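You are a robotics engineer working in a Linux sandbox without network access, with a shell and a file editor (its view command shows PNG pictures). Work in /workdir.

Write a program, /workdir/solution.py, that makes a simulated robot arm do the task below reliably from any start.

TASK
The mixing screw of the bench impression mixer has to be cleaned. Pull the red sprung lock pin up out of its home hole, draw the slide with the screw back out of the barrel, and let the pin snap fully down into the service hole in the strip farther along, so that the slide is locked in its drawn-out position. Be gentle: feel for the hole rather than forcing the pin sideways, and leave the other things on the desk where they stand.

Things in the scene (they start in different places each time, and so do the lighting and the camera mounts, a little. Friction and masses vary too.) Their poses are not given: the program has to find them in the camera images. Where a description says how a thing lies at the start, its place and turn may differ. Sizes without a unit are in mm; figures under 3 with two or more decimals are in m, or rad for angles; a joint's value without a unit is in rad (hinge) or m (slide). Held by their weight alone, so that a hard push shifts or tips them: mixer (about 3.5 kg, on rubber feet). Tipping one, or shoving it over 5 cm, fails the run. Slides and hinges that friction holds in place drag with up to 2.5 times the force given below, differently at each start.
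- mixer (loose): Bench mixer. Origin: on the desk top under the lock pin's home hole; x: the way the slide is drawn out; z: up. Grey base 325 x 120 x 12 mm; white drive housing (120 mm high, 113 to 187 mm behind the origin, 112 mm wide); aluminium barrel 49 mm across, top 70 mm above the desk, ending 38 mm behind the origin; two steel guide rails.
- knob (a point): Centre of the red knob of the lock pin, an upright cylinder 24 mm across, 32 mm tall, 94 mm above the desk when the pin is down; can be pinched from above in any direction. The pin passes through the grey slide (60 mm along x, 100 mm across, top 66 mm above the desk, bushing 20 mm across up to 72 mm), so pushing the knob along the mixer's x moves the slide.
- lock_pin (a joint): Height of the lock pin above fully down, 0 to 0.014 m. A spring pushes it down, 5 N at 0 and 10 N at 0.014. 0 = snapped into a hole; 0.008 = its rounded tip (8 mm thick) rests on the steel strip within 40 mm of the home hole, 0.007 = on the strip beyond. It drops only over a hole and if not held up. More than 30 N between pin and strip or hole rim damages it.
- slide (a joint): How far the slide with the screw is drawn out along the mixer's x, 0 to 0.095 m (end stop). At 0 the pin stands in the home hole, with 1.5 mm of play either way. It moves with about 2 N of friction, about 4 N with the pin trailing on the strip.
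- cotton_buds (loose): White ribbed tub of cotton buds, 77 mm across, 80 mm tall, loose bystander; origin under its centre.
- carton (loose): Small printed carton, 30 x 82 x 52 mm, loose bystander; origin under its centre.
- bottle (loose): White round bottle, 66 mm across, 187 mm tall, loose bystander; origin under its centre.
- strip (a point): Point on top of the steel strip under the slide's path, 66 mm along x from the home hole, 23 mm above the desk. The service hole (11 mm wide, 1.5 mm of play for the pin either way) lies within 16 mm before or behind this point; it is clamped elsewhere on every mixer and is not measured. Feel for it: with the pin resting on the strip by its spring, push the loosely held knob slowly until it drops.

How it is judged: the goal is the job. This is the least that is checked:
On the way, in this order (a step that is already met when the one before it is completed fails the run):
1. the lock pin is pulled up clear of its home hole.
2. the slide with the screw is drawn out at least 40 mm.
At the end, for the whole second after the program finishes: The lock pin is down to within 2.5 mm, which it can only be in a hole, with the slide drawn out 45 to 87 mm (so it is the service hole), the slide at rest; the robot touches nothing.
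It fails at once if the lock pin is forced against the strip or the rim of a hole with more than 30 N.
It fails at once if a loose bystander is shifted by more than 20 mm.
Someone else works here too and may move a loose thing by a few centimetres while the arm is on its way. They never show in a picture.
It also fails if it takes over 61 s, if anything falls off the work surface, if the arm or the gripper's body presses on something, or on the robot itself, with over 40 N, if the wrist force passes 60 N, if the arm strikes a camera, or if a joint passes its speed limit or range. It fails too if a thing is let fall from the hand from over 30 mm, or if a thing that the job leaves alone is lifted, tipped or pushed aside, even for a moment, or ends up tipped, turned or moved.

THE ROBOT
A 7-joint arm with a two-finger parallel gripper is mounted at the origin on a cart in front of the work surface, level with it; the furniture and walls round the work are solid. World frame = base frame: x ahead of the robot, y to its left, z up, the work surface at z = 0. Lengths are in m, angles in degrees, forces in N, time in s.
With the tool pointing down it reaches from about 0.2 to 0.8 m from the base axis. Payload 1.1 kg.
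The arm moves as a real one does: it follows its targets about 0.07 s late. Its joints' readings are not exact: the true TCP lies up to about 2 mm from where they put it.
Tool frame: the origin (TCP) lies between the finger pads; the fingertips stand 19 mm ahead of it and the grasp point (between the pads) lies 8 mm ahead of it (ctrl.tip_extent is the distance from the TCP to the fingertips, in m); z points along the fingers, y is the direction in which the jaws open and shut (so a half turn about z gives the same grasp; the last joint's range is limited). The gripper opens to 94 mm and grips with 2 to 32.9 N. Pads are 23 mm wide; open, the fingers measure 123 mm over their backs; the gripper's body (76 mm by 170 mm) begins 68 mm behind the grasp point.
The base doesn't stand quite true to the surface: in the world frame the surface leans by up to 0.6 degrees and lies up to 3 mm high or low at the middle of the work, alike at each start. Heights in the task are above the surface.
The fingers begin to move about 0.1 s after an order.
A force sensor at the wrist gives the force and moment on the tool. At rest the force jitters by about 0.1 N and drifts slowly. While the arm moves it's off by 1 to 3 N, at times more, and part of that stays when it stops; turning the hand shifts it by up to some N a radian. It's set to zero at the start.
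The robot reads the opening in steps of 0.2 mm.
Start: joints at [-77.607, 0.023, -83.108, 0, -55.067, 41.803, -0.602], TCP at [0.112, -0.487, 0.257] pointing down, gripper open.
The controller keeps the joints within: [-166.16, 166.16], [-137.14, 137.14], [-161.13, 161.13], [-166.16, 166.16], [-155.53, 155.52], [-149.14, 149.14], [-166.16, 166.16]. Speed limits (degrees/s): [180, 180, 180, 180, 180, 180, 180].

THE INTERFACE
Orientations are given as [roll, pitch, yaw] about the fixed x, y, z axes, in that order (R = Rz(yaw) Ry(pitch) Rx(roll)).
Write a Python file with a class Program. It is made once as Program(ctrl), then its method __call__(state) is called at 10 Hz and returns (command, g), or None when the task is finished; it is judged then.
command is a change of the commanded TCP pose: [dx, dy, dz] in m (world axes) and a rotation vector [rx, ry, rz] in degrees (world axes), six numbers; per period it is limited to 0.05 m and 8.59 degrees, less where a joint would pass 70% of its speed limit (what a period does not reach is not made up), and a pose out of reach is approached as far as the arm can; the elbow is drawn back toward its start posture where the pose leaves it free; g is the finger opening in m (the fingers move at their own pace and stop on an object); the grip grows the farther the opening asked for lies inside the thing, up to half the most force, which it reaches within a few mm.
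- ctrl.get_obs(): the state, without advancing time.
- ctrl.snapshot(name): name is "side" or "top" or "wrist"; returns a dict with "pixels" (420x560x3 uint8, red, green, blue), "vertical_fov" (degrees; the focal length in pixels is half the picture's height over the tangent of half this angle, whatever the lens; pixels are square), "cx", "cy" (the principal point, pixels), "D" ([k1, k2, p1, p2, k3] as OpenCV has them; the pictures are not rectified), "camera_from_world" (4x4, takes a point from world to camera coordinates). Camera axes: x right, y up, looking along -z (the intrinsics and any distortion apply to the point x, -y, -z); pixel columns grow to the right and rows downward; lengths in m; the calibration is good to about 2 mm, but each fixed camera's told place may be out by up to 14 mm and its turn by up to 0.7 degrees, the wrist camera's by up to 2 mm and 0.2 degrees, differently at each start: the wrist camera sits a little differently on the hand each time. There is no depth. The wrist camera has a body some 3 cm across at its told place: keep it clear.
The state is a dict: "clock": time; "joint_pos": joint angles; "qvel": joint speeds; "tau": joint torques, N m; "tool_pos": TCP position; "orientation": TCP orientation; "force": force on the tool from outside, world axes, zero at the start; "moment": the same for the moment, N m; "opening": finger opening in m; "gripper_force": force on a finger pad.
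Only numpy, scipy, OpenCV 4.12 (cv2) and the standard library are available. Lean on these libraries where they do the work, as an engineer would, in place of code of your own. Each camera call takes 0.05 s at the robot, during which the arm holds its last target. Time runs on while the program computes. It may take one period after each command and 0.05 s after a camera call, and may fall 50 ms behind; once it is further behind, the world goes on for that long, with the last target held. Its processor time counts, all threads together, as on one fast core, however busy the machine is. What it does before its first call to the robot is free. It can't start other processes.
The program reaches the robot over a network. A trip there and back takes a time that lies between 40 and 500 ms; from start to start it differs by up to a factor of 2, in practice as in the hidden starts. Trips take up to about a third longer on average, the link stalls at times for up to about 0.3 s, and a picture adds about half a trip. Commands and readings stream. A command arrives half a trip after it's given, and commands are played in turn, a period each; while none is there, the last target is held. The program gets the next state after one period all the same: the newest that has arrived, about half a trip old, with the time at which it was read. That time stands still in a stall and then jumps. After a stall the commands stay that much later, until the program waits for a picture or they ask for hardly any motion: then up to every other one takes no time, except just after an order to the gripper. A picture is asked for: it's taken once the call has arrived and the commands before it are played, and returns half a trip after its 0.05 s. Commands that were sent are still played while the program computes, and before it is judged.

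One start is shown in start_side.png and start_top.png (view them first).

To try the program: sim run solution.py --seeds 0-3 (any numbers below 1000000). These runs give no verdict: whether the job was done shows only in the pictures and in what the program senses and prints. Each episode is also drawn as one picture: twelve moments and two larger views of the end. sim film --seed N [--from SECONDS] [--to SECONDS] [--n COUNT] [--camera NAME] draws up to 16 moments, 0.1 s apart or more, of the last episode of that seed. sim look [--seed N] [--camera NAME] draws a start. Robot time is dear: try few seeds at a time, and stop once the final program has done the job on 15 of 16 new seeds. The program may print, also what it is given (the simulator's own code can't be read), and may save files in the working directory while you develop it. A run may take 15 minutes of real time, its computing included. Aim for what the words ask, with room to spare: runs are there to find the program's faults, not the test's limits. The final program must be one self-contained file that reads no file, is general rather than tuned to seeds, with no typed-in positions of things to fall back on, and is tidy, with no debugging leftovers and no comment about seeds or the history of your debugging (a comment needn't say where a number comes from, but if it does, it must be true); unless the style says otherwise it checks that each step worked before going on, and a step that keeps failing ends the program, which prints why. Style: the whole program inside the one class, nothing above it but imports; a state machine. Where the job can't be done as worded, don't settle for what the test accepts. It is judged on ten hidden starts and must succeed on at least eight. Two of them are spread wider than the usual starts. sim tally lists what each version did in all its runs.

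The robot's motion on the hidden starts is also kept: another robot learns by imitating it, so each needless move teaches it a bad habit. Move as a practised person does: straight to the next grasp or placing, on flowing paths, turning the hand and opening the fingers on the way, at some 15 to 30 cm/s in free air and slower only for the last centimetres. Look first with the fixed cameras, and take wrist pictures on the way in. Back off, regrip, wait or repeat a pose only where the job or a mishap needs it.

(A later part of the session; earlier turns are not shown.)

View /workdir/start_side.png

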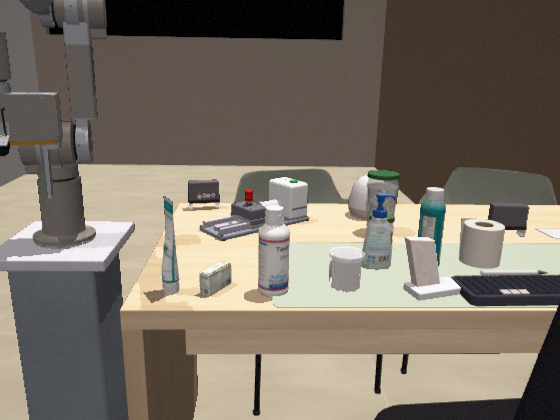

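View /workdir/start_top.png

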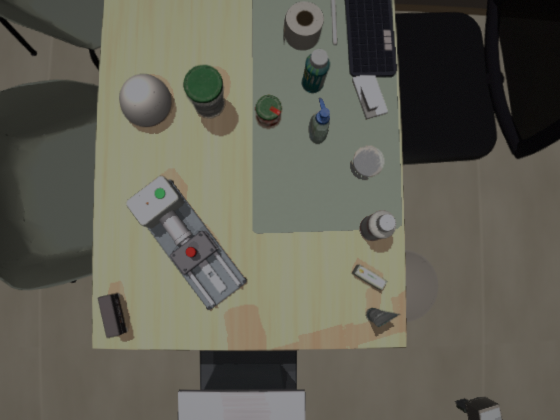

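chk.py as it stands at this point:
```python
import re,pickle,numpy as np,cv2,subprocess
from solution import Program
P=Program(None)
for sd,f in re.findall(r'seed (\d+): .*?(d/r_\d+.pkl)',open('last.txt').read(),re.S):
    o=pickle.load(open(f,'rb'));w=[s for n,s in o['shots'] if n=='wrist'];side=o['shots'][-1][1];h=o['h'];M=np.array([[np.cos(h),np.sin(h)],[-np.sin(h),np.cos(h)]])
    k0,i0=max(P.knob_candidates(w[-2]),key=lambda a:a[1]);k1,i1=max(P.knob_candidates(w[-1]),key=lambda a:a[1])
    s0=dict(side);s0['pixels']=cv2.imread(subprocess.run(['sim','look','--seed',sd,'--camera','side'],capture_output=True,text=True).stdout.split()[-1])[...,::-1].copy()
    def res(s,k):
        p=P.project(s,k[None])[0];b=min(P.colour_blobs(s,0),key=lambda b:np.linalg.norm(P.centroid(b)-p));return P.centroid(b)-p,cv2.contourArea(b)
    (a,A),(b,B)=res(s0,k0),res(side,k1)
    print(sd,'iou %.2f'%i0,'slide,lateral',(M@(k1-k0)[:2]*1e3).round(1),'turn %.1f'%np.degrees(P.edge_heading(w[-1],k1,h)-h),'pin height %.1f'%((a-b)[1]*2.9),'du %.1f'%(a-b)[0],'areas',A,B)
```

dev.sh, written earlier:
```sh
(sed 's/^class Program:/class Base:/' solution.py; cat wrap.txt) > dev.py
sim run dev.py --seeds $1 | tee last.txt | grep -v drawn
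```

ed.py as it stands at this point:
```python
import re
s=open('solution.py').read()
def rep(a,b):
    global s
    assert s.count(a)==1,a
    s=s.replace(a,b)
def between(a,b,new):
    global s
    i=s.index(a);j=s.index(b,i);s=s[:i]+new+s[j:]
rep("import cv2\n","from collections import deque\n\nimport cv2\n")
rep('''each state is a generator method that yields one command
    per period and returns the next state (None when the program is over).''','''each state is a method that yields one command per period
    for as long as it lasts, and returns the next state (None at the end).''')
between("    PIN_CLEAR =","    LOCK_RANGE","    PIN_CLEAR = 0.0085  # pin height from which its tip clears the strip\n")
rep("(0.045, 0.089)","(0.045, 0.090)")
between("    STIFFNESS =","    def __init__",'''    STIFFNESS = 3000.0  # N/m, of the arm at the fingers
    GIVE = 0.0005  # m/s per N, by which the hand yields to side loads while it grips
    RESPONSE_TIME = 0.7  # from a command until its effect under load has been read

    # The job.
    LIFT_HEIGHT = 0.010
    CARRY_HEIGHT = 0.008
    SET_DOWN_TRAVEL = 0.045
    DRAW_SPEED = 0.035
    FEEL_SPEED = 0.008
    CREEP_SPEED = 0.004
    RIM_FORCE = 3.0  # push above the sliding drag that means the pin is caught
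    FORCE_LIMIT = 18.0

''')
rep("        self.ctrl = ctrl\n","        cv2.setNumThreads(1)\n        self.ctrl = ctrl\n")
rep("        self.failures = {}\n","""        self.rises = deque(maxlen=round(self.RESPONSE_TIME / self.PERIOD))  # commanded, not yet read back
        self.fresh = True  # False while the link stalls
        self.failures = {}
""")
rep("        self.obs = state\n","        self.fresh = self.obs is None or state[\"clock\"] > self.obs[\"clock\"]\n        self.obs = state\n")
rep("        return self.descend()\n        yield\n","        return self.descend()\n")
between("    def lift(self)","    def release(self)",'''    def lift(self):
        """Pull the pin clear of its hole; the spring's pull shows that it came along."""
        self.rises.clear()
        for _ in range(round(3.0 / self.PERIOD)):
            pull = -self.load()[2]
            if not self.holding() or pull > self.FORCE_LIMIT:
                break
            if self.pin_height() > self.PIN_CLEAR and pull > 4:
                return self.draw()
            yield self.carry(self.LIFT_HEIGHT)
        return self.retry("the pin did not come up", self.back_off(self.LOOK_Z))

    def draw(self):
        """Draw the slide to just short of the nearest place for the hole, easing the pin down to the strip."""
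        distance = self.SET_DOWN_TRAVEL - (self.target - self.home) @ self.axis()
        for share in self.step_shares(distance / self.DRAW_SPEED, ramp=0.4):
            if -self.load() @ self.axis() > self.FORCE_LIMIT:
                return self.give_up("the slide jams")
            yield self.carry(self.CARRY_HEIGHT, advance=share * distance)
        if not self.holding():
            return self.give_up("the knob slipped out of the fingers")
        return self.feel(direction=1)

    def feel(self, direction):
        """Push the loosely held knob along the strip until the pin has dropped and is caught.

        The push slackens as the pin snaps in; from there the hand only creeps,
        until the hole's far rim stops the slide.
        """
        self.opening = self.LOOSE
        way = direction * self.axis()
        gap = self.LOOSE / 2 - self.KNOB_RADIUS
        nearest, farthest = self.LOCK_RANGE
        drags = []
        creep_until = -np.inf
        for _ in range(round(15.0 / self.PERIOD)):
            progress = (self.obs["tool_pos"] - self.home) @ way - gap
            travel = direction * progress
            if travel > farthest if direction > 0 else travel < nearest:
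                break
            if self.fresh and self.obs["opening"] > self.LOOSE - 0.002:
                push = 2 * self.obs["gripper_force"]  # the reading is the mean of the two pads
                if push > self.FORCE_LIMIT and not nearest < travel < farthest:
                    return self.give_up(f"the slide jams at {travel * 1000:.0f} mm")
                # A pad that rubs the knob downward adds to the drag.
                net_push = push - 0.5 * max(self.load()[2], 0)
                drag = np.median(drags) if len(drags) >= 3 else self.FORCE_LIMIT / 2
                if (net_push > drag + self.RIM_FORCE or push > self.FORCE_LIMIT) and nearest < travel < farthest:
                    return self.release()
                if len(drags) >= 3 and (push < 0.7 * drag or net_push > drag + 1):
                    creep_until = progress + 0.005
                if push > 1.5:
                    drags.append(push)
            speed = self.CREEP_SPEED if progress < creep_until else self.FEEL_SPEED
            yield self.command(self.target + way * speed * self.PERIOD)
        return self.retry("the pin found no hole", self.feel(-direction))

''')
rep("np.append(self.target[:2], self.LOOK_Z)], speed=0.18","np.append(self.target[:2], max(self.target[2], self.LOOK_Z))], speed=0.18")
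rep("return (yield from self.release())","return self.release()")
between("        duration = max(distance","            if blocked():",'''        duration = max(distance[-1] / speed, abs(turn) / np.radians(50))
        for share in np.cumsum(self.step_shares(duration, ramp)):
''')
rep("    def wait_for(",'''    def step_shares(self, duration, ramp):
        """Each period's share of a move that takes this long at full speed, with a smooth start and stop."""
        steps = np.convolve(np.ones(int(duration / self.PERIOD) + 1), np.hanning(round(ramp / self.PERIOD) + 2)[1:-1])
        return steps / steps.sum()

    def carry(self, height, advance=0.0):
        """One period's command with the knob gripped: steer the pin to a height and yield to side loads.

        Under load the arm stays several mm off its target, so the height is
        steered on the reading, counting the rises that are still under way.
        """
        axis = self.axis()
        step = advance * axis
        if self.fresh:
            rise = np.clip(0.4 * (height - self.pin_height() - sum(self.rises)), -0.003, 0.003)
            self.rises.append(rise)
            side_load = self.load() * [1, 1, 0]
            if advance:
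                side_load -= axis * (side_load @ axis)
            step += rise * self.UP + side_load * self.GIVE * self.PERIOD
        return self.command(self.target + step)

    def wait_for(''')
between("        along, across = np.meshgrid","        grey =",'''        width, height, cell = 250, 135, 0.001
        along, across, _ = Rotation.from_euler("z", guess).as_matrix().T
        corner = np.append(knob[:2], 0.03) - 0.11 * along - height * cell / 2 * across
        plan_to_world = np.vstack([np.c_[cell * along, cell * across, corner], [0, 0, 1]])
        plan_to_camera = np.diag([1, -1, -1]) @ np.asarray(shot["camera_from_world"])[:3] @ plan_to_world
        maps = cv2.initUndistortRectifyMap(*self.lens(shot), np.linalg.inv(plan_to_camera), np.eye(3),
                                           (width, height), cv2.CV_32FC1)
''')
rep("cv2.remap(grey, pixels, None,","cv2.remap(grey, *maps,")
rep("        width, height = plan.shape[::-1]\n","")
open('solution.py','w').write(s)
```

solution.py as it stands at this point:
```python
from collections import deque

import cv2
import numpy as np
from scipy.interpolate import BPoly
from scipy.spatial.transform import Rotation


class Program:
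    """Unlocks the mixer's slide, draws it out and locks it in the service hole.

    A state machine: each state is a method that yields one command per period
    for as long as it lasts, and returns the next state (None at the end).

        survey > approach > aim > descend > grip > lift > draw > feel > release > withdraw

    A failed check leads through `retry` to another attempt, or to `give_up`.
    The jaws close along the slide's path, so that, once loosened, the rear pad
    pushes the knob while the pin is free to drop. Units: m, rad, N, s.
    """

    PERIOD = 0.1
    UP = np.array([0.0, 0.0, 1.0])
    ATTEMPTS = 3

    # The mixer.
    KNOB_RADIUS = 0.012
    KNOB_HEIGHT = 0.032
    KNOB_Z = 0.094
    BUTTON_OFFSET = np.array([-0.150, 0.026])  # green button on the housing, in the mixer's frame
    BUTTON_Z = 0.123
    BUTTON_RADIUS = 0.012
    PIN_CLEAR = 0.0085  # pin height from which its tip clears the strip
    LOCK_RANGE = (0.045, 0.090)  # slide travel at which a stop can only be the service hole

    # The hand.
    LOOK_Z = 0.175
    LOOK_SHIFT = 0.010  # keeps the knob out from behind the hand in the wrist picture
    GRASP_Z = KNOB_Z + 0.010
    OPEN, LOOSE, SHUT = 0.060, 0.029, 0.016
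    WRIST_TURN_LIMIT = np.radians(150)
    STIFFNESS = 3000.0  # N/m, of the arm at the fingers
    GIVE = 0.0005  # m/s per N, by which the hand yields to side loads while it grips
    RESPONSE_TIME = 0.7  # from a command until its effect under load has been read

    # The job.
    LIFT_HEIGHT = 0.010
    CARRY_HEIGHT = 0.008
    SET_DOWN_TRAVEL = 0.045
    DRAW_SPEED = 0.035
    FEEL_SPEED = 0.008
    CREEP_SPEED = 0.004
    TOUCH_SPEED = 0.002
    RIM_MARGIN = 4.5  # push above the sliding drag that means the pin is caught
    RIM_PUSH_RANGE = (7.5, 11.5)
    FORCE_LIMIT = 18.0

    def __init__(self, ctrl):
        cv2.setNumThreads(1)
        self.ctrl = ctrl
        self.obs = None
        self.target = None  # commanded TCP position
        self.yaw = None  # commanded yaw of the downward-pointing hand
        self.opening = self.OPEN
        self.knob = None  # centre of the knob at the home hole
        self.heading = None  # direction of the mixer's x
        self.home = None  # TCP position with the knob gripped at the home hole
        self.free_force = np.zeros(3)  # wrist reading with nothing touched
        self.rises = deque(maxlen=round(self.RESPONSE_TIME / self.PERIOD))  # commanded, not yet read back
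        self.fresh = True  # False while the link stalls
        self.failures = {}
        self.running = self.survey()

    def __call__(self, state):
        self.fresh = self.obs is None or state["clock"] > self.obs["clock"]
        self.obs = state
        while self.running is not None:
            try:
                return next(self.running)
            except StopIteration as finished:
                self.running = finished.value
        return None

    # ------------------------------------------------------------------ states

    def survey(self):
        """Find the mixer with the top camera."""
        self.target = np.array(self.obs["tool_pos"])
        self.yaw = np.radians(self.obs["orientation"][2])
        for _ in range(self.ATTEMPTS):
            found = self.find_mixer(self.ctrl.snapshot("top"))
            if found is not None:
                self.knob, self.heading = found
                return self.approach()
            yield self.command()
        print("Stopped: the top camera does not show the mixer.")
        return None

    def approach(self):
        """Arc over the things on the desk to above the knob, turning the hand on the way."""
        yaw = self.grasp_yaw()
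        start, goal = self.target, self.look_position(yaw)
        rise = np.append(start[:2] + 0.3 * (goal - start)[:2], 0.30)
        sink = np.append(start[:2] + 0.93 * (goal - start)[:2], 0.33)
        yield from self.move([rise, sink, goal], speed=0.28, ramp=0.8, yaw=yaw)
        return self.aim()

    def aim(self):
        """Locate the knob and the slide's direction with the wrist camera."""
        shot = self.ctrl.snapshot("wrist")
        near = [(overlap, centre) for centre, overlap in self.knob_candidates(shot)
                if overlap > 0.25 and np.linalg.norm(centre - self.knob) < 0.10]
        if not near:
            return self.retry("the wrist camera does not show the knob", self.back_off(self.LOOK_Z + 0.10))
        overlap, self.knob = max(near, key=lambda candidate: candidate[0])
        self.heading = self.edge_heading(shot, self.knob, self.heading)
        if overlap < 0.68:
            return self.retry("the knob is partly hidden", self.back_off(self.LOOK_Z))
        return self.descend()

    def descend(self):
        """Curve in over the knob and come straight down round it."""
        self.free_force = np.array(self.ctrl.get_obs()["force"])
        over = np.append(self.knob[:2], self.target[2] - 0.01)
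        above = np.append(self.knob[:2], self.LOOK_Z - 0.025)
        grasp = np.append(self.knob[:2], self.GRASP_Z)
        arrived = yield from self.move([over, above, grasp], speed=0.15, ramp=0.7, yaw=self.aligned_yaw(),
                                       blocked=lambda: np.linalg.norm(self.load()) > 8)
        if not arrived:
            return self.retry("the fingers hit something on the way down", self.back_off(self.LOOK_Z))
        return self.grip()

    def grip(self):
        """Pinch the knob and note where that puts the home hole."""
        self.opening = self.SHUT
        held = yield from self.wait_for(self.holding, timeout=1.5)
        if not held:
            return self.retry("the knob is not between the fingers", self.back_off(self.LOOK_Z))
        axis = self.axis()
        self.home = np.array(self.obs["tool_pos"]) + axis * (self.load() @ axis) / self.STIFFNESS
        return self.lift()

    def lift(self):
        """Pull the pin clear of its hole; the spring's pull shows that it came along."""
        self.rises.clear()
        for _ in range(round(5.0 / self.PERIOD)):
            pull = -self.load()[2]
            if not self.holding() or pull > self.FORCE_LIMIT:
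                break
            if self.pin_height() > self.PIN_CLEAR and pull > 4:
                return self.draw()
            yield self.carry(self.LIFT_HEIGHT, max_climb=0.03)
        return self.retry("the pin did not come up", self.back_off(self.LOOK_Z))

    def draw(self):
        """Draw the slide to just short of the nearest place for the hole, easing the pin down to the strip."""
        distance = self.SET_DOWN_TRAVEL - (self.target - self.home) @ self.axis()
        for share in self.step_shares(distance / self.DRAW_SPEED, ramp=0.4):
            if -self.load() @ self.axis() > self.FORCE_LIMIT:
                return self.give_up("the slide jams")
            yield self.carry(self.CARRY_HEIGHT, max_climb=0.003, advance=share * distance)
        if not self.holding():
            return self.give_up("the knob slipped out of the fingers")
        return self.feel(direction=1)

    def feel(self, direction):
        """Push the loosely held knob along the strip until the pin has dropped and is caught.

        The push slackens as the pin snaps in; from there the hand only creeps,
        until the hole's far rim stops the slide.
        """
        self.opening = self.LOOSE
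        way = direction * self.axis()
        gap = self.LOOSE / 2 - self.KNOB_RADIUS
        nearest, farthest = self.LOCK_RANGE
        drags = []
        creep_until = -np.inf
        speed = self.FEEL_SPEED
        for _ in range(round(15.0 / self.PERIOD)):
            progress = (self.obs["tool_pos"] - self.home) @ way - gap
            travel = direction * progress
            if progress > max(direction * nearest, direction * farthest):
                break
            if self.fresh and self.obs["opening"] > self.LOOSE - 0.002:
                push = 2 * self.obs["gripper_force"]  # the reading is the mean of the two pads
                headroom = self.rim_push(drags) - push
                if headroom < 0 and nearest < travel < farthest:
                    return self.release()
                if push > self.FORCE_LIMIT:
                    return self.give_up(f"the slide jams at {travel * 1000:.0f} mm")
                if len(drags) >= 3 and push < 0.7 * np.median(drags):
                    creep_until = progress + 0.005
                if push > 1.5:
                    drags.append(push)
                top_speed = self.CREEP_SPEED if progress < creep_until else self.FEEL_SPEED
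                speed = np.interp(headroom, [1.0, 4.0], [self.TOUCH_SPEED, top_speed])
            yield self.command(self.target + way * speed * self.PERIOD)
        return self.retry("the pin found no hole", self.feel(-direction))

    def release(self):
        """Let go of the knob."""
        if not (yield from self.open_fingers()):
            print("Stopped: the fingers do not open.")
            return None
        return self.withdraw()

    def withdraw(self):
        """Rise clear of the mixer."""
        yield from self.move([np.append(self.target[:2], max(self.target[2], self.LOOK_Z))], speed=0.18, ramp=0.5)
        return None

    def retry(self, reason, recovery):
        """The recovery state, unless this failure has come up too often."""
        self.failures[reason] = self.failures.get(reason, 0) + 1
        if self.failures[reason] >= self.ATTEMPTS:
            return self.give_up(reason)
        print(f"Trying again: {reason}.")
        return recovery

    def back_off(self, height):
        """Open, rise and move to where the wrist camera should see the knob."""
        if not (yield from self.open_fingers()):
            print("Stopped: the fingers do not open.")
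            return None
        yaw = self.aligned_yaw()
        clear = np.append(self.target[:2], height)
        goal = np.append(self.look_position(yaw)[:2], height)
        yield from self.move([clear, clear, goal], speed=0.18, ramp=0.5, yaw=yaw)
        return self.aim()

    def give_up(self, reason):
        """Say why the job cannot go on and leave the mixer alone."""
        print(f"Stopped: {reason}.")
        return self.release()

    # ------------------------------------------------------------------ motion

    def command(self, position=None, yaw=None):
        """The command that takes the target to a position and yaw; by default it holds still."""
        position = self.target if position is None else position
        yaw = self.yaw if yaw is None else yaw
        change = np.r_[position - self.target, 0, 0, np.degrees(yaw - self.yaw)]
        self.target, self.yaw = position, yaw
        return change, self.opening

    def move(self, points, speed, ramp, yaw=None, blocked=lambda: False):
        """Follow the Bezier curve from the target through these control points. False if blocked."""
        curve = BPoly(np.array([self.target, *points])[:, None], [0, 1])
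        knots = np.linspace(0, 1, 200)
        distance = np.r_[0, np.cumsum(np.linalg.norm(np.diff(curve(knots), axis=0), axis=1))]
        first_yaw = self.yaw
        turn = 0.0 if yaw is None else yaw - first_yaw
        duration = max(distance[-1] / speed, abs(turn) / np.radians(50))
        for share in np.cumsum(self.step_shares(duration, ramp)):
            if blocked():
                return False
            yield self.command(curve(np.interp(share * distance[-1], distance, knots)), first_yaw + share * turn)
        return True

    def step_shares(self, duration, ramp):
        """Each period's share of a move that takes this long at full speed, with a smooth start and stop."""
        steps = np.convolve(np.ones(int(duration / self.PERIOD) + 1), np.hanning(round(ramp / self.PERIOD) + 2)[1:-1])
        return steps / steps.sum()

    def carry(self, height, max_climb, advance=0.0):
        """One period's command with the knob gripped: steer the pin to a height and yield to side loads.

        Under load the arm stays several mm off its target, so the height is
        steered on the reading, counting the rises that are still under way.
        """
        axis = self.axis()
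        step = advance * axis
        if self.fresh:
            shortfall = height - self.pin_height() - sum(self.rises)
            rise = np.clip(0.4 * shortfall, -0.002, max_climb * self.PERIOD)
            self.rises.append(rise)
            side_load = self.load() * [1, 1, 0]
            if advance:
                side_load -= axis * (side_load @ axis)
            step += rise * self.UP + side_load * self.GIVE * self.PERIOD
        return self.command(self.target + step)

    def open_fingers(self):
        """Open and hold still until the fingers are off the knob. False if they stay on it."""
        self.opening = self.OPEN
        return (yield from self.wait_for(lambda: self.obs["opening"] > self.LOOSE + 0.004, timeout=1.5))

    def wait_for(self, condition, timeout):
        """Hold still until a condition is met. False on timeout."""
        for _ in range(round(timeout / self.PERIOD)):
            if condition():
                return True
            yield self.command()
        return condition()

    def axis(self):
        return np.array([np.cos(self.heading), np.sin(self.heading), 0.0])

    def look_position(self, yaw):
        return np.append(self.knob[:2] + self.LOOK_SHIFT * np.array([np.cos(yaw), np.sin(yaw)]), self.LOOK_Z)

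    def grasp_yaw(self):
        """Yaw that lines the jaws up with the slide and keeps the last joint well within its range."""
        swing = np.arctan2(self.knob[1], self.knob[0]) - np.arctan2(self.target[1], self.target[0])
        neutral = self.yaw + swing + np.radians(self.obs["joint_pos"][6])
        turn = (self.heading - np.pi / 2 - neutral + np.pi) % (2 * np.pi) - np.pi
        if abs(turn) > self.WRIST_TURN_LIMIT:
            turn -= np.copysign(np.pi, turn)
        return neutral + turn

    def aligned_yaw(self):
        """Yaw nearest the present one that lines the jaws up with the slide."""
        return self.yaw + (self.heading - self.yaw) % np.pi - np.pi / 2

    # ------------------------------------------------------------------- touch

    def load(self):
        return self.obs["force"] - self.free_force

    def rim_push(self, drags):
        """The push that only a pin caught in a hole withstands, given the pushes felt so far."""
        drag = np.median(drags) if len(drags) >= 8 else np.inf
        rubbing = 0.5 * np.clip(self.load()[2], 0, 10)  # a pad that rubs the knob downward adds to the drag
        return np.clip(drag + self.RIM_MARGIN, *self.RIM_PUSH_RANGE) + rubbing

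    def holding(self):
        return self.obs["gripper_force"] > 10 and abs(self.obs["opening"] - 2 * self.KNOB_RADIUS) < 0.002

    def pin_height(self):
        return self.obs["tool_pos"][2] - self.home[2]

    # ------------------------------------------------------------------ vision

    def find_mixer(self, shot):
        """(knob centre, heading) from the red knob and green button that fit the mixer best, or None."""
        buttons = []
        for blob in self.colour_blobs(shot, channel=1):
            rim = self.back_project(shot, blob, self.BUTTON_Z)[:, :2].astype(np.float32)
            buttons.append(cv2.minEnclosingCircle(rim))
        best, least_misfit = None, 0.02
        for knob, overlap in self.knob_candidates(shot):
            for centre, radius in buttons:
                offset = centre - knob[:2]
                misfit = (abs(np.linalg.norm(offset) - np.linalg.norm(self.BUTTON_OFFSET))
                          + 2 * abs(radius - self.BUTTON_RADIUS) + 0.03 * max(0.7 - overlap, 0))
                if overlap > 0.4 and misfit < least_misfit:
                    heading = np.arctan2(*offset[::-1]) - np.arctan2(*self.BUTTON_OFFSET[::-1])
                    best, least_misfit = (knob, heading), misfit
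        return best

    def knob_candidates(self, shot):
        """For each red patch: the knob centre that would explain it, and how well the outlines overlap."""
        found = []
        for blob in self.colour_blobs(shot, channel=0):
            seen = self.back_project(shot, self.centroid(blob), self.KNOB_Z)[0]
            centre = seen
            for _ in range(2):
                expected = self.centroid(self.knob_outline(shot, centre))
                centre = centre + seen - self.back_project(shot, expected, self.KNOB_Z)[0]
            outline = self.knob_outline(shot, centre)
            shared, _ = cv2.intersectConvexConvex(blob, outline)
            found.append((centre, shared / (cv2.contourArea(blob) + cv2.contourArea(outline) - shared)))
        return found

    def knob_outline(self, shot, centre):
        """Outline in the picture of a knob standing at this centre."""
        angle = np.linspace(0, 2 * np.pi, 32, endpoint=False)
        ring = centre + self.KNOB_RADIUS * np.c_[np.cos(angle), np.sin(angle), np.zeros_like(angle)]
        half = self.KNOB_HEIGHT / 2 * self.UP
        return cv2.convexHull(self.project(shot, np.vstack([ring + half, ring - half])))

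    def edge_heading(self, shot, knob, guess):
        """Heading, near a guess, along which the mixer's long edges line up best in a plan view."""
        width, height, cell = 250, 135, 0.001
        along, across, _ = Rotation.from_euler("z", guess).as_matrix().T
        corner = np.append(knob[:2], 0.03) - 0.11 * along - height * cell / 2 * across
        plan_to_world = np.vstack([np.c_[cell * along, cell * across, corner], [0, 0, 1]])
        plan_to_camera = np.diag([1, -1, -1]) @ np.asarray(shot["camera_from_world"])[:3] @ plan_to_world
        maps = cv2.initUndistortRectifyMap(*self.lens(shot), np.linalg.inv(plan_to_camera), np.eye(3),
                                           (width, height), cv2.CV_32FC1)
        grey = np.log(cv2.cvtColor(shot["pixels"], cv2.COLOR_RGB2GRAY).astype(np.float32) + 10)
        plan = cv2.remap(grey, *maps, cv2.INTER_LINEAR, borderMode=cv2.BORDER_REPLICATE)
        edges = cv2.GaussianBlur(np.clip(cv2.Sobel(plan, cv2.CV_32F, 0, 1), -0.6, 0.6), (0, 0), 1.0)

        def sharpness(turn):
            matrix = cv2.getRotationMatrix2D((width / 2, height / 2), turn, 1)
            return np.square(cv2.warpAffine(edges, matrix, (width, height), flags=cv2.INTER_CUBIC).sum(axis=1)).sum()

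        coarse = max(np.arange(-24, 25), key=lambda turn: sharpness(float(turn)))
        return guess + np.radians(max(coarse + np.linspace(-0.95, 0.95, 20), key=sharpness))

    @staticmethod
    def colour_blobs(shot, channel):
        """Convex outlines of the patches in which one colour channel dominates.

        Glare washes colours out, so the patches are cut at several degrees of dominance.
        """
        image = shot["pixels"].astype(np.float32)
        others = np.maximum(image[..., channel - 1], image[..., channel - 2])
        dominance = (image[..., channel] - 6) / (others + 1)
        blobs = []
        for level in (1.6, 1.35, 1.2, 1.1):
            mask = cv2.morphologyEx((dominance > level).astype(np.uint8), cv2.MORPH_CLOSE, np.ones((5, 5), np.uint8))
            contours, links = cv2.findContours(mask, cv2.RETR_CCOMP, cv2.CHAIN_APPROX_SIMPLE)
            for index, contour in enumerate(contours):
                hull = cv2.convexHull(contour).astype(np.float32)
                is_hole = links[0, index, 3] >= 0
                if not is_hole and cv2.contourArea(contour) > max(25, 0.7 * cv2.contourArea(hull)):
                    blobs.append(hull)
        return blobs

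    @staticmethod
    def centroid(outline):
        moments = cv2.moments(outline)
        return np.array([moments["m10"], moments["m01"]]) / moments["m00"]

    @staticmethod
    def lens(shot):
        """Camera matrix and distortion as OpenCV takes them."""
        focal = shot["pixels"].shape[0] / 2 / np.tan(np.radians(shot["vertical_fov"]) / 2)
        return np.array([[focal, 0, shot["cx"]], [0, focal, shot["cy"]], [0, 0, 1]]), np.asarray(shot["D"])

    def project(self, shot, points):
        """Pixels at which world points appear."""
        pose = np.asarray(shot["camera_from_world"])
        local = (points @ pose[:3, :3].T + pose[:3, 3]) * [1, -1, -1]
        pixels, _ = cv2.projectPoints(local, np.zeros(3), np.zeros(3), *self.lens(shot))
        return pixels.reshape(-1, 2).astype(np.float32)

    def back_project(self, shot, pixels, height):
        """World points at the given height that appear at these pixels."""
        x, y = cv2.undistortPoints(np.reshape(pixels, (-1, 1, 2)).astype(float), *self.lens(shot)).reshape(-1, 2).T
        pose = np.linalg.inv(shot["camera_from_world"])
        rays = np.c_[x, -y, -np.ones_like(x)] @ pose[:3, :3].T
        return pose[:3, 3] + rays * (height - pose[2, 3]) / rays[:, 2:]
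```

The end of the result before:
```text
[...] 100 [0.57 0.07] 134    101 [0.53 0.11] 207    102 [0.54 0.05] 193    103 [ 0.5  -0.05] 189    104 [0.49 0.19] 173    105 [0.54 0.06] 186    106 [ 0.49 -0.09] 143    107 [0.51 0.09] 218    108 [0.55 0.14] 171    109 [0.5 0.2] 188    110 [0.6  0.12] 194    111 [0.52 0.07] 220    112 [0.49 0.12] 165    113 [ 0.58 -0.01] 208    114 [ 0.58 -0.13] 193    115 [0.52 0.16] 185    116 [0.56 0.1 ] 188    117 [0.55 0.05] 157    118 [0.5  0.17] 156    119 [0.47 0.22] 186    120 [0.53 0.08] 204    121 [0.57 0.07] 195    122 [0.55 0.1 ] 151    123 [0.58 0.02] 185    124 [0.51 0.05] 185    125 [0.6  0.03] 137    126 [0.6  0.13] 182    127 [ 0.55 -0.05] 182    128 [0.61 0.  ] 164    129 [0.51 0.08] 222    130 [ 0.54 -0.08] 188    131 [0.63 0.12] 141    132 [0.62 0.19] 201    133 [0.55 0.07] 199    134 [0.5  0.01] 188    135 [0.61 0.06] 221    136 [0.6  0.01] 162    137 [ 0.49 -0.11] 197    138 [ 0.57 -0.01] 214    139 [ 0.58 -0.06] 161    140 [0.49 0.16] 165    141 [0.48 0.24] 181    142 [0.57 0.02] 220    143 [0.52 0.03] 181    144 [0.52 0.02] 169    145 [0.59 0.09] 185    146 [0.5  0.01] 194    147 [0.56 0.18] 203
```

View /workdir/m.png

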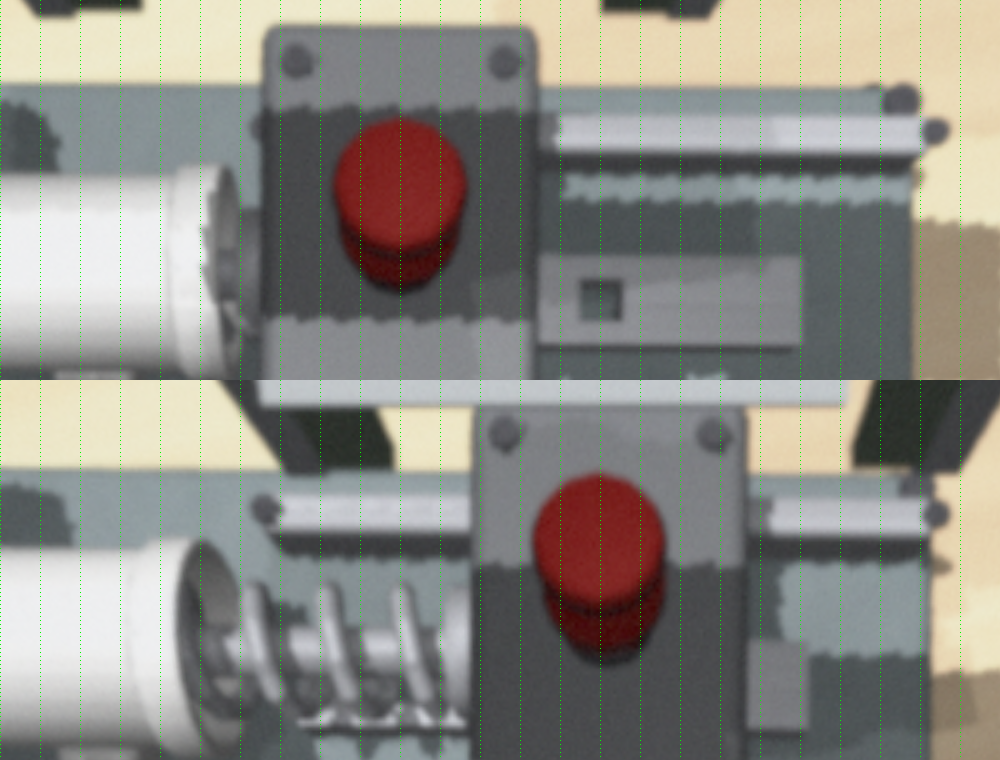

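```bash
cd /workdir; for t in 0.5 14.5; do sim film --seed 2005 --from $t --to $t --n 1 --camera top; done > fl.txt; cat fl.txt; python3 -c "
import cv2,re,numpy as np
ims=[cv2.imread(f) for f in re.findall(r'/\S+png',open('fl.txt').read())]
for im in ims:
    i=im.astype(float);m=(i[...,1]>1.5*np.maximum(i[...,0],i[...,2])+10).astype(np.uint8);n,l,s,c=cv2.connectedComponentsWithStats(m);print(im.shape,[(s[j,4],c[j].round(2)) for j in range(1,n) if s[j,4]>20])
cv2.imwrite('m.png',np.hstack(ims+[cv2.absdiff(*ims)*3]))"
```

View /workdir/m.png

```text
picture: /workdir/pics/part_0_2005.png
picture: /workdir/pics/part_1_2005.png
(450, 1200, 3) [(np.int32(79), array([227.06, 144.62]))]
(450, 1200, 3) [(np.int32(81), array([227.37, 145.37]))]
```

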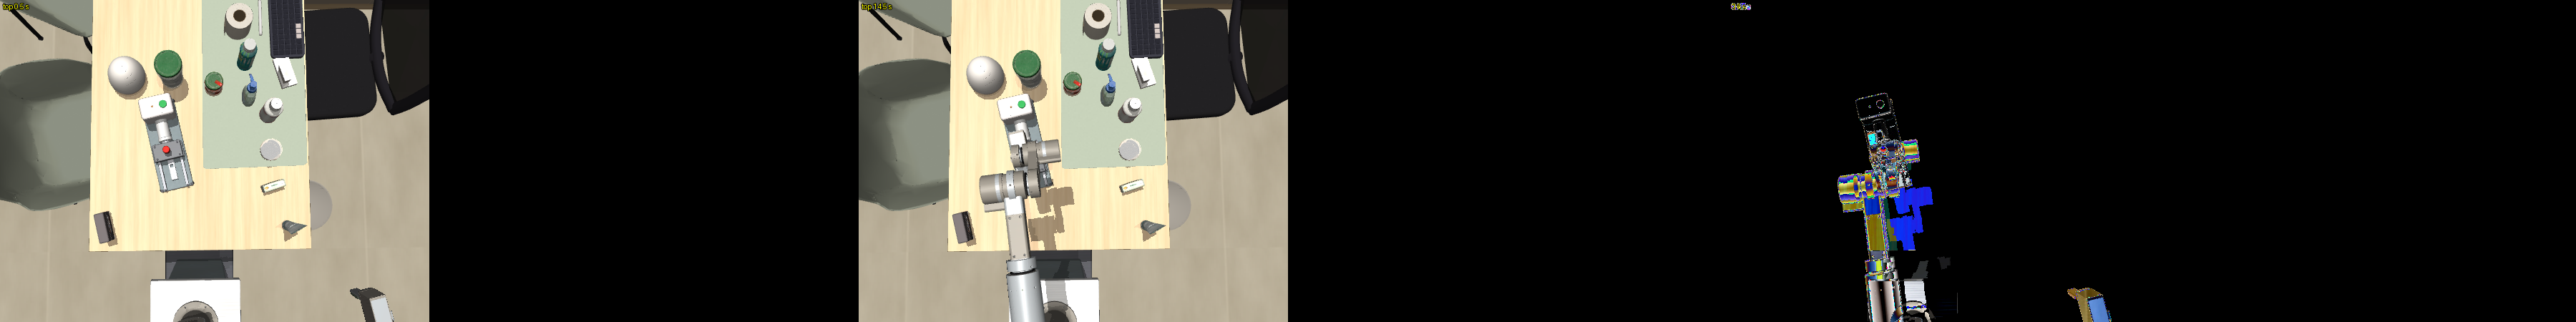

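```bash
cd /workdir; cat > v.py <<'E'
import pickle,glob,numpy as np
for f in sorted(glob.glob('d/r_*')):
    o=pickle.load(open(f,'rb'))
    if not any(l['ph']=='feel' for l in o['log']):continue
    h=o['h'];ax=np.array([np.cos(h),np.sin(h),0]);X=lambda l:(l['st']['tool_pos']-o['home'])@ax*1e3;F=lambda l:l['st']['force']-o['ff']
    D=[-F(l)@ax for l in o['log'] if l['ph']=='draw' and X(l)>5];d=np.clip(np.median(D),2,5.5)
    L=[l for l in o['log'] if l['ph'] in('feel','release') and .027<l['st']['opening']<.031]
    x=np.array([X(l) for l in L]);p=np.array([2*l['st']['gripper_force'] for l in L]);z=np.array([F(l)[2] for l in L])
    thr=d+np.maximum(2.5,.5*(8+z));rim=x[p.argmax()];pre=x<rim-4.5;i=np.argmax((p>thr)&~pre)
    dip=(p<.7*d)&(x>x[0]+3.5)
    print('n',len(D),'drag %.1f'%np.median(D),'rim %.0f'%rim,'pre margin %.1f'%((thr-p)[pre].min() if pre.any() else 9),'trigger %.1f z %.1f'%(p[i],z[i]),'dips',(x[dip]-rim).round(0)[[0,-1]] if dip.any() else None)
E
python3 v.py
for s in 2001 2002 2003 2004 2006 2007 4 5 6 7 100 141; do for t in 0.5 99; do sim film --seed $s --from $t --to $t --n 1 --camera top 2>&1; done > fl.txt; python3 -c "
import cv2,re,numpy as np
C=[]
for f in re.findall(r'/\S+png',open('fl.txt').read()):
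    i=cv2.imread(f).astype(float);m=(i[...,1]>1.5*np.maximum(i[...,0],i[...,2])+10).astype(np.uint8);n,l,s,c=cv2.connectedComponentsWithStats(m);C.append(max([c[j] for j in range(1,n) if s[j,4]>40],key=lambda q:q[1]))
print($s,((C[-1]-C[0])*2.1).round(1),len(C))"; done
```

```text
n 9 drag 4.5 rim 65 pre margin 2.4 trigger 8.7 z -1.6 dips [-5. -5.]
n 9 drag 3.6 rim 76 pre margin 2.6 trigger 6.7 z -4.6 dips [-8. -4.]
n 8 drag 3.9 rim 59 pre margin 1.6 trigger 6.9 z -5.6 dips [-6. -4.]
n 8 drag 4.7 rim 65 pre margin 1.1 trigger 8.1 z -1.4 dips [-7. -4.]
n 8 drag 2.8 rim 83 pre margin 2.5 trigger 6.1 z -3.2 dips [-8. -4.]
n 8 drag 3.3 rim 75 pre margin 4.3 trigger 6.4 z -5.5 dips [-8. -4.]
n 9 drag 4.2 rim 58 pre margin 2.0 trigger 8.2 z -2.2 dips [-8. -4.]
n 10 drag 2.6 rim 66 pre margin 2.5 trigger 6.0 z -3.9 dips [-8. -4.]
n 9 drag 2.8 rim 75 pre margin 1.7 trigger 5.4 z -3.0 dips [-7. -4.]
n 9 drag 4.7 rim 88 pre margin 1.3 trigger 7.4 z -3.2 dips [-6. -4.]
n 9 drag 3.7 rim 85 pre margin 2.9 trigger 6.9 z -3.5 dips [-9. -1.]
n 9 drag 4.7 rim 75 pre margin 2.2 trigger 8.3 z -1.8 dips [-6. -4.]
n 9 drag 5.2 rim 81 pre margin 2.3 trigger 8.2 z -4.9 dips [-8. -4.]
n 9 drag 3.7 rim 74 pre margin 1.7 trigger 7.0 z -5.6 dips [-9. -4.]
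n 8 drag 5.7 rim 87 pre margin 5.6 trigger 11.5 z 3.5 dips [-5. -5.]
n 9 drag 3.0 rim 70 pre margin 3.2 trigger 5.9 z -2.3 dips [-8. -4.]
n 10 drag 4.2 rim 77 pre margin 2.2 trigger 7.6 z -4.9 dips [-8. -4.]
n 8 drag 4.1 rim 72 pre margin 2.0 trigger 6.8 z -5.2 dips [-6. -4.]
n 8 drag 4.4 rim 55 pre margin 6.4 trigger 7.6 z -5.6 dips [-4. -4.]
n 8 drag 4.4 rim 65 pre margin 0.5 trigger 7.8 z -2.8 dips [-7. -4.]
n 8 drag 4.2 rim 65 pre margin 2.0 trigger 6.8 z -4.9 dips [-9. -4.]
2001 [-0.1 -0. ] 2
2002 [-1.1  0.1] 2
2003 [0. 0.] 2
2004 [0. 0.] 2
2006 [-0.8  0. ] 2
2007 [0. 0.] 2
4 [-0.7 -0.1] 2
5 [0. 0.] 2
6 [0. 0.] 2
7 [-0.1  0.4] 2
100 [0. 0.] 2
141 [0. 0.] 2
```

```bash
cd /workdir; cat > ed6.py <<'E'
exec(open('ed.py').read().split('rep("import cv2')[0])
between("    RIM_MARGIN =","    FORCE_LIMIT","""    RIM_MARGIN = 2.5  # least push above the slide's drag that means the pin is caught
    UNSNAPPED_MARGIN = 1.5  # asked for on top as long as no snap has been felt
""")
rep("    LOCK_RANGE =","""    SPRING_FORCE = 8.0  # on the pin at that height
    STRIP_FRICTION = 0.5  # upper bound, between pin and strip
    DRAG_RANGE = (2.0, 5.5)  # of the slide with the pin up
    LOCK_RANGE =""")
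rep("        self.free_force = np.zeros(3)","        self.drag = None  # force that moves the slide with the pin up\n        self.free_force = np.zeros(3)")
between("        for share in self.step_shares(distance / self.DRAW","        return self.feel(direction=1)",'''        drags = []
        for share in self.step_shares(distance / self.DRAW_SPEED, ramp=0.4):
            drag = -self.load() @ self.axis()
            if drag > self.FORCE_LIMIT:
                return self.give_up("the slide jams")
            if (self.obs["tool_pos"] - self.home) @ self.axis() > 0.005:
                drags.append(drag)
            yield self.carry(self.CARRY_HEIGHT, max_climb=0.003, advance=share * distance)
        if not (drags and self.holding()):
            return self.give_up("the slide did not come along")
        self.drag = np.clip(np.median(drags), *self.DRAG_RANGE)
''')
rep("        drags = []\n        creep_until = -np.inf\n","        touching_from = None  # progress by which the pad must have crossed the gap\n        creep_until = -np.inf\n")
between("                headroom = self.rim_push","                top_speed",'''                if touching_from is None:
                    touching_from = progress + gap + 0.001
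                if progress > touching_from and push < 0.7 * self.drag:
                    creep_until = progress + 0.008
                snapped = progress < creep_until
                headroom = self.rim_push(snapped) - push
                if headroom < 0 and nearest < travel < farthest:
                    return self.release()
                if push > self.FORCE_LIMIT:
                    return self.give_up(f"the slide jams at {travel * 1000:.0f} mm")
''')
rep("self.CREEP_SPEED if progress < creep_until else","self.CREEP_SPEED if snapped else")
rep("[1.0, 4.0]","[0.5, 3.0]")
between("    def rim_push","    def holding",'''    def rim_push(self, snapped):
        """The push that only a pin caught in a hole withstands.

        On the strip the pin rubs with the spring's force, plus whatever the pad presses it down by.
        """
        rubbing = self.STRIP_FRICTION * (self.SPRING_FORCE + self.load()[2])
        return self.drag + max(rubbing, self.RIM_MARGIN) + (0 if snapped else self.UNSNAPPED_MARGIN)

''')
open('solution.py','w').write(s)
E
python3 ed6.py; sed -i "s/s.ctrl.snapshot('wrist');s.ctrl.snapshot('side')/s.ctrl.snapshot('wrist');s.ctrl.snapshot('top');s.ctrl.snapshot('side')/" wrap.txt
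cat >> chk.py <<'E'
    ta,tb=o['shots'][0][1],o['shots'][-2][1];bt=np.r_[k0[:2]+M.T@P.BUTTON_OFFSET,.123]
    def btn(s):
        q=[P.back_project(s,P.centroid(b),.123)[0] for b in P.colour_blobs(s,1) if 40<cv2.contourArea(b)<110];return min(q,key=lambda x:np.linalg.norm(x-bt))
    try: print('     mixer moved',(M@(btn(tb)-btn(ta))[:2]*1e3).round(1))
    except ValueError: print('     button hidden')
E
bash dev.sh 3000-3007; python3 plot.py; python3 chk.py
```

View /workdir/m0.png

View /workdir/m1.png

```text
seed 3000: ran (16.31 s)
  peaks (forces smoothed over 0.04 s; joint_speed as a share of its limit): {'wrist_N': 12.49, 'joint_speed': 0.32}
  printed:
    d/r_1799224391509369.pkl
seed 3001: ran (15.3 s, 0.15 s of it while the program computed)
  peaks (forces smoothed over 0.04 s; joint_speed as a share of its limit): {'wrist_N': 14.12, 'joint_speed': 0.22}
  printed:
    d/r_1799224395282092.pkl
seed 3002: ran (16.7 s, 0.19 s of it while the program computed)
  peaks (forces smoothed over 0.04 s; joint_speed as a share of its limit): {'wrist_N': 11.39, 'joint_speed': 0.23}
  printed:
    d/r_1799224388983492.pkl
seed 3003: ran (16.37 s, 0.2 s of it while the program computed)
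  peaks (forces smoothed over 0.04 s; joint_speed as a share of its limit): {'wrist_N': 12.3, 'joint_speed': 0.21}
  printed:
    d/r_1799224387564537.pkl
seed 3004: ran (17.34 s)
  peaks (forces smoothed over 0.04 s; joint_speed as a share of its limit): {'wrist_N': 11.34, 'joint_speed': 0.25}
  printed:
    d/r_1799224411033036.pkl
seed 3005: ran (19.75 s)
  peaks (forces smoothed over 0.04 s; joint_speed as a share of its limit): {'wrist_N': 13.66, 'joint_speed': 0.26}
  printed:
    d/r_1799224409313523.pkl
seed 3006: ran (15.17 s)
  peaks (forces smoothed over 0.04 s; joint_speed as a share of its limit): {'wrist_N': 10.6, 'joint_speed': 0.23}
  printed:
    d/r_1799224412570536.pkl
seed 3007: ran (16.72 s)
  peaks (forces smoothed over 0.04 s; joint_speed as a share of its limit): {'wrist_N': 12.65, 'joint_speed': 0.31}
  printed:
    d/r_1799224425373801.pkl
8 run
3000 top->wrist [  0.7 -12.9] -0.4 knob [ 0.502 -0.094] hd 144 j7 118 home [ 0.3  0.2 10.9] maxpush 8.0 drag 2.9 stop 62.1
3001 top->wrist [4.8 6.6] -0.8 knob [0.586 0.016] hd 204 j7 65 home [ 1.6  0.5 11. ] maxpush 13.8 drag 6.2 stop 53.1
3002 top->wrist [ 6.7 -6.7] -0.4 knob [0.523 0.027] hd 197 j7 74 home [-0.   0.4 10.9] maxpush 8.3 drag 2.9 stop 57.6
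3003 top->wrist [-4.   0.6] -0.1 knob [0.582 0.052] hd 198 j7 75 home [ 0.1  0.4 10.9] maxpush 8.2 drag 2.6 stop 58.5
3004 top->wrist [-5.8 -5.2] -0.3 knob [0.575 0.241] hd 198 j7 95 home [ 2.2  0.4 11. ] maxpush 8.9 drag 3.2 stop 60.4
3005 top->wrist [ 2.6 14.2] 0.7 knob [0.595 0.16 ] hd 180 j7 107 home [-0.   0.3 11. ] maxpush 9.5 drag 3.7 stop 79.2
3006 top->wrist [ 6.1 -0.3] 0.4 knob [0.594 0.039] hd 189 j7 84 home [ 1.6  0.4 10.8] maxpush 9.2 drag 4.6 stop 56.2
3007 top->wrist [-5.  -4.6] -0.3 knob [0.493 0.039] hd 157 j7 121 home [ 0.1  0.3 11. ] maxpush 11.2 drag 5.0 stop 65.5
3000 iou 0.87 slide,lateral [61.4  0.2] turn -0.4 pin height -1.0 du -0.1 areas 102.0 106.5
     mixer moved [ 0.1 -0. ]
3001 iou 0.90 slide,lateral [55.2  0.5] turn 0.1 pin height -0.3 du 0.2 areas 81.5 81.5
     mixer moved [1.9 0.4]
3002 iou 0.90 slide,lateral [56.1  0.7] turn 0.3 pin height -0.7 du 0.2 areas 92.5 99.0
     mixer moved [0. 0.]
3003 iou 0.91 slide,lateral [56.4  0.9] turn 0.1 pin height -0.5 du 0.1 areas 78.5 81.0
     mixer moved [0. 0.]
3004 iou 0.90 slide,lateral [60.8  0.7] turn 0.4 pin height -0.5 du 0.1 areas 63.0 72.0
     mixer moved [0. 0.]
3005 iou 0.91 slide,lateral [77.4 -0.1] turn 0.3 pin height -0.0 du 0.4 areas 66.5 67.0
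     mixer moved [-0.1  0.3]
3006 iou 0.91 slide,lateral [55.1  0.1] turn -0.3 pin height -0.4 du 0.1 areas 92.0 98.5
     mixer moved [-0.1 -0.3]
3007 iou 0.91 slide,lateral [63.3  0.9] turn 0.4 pin height 8.4 du -1.9 areas 130.5 38.0
     mixer moved [-0.1  0.1]
```

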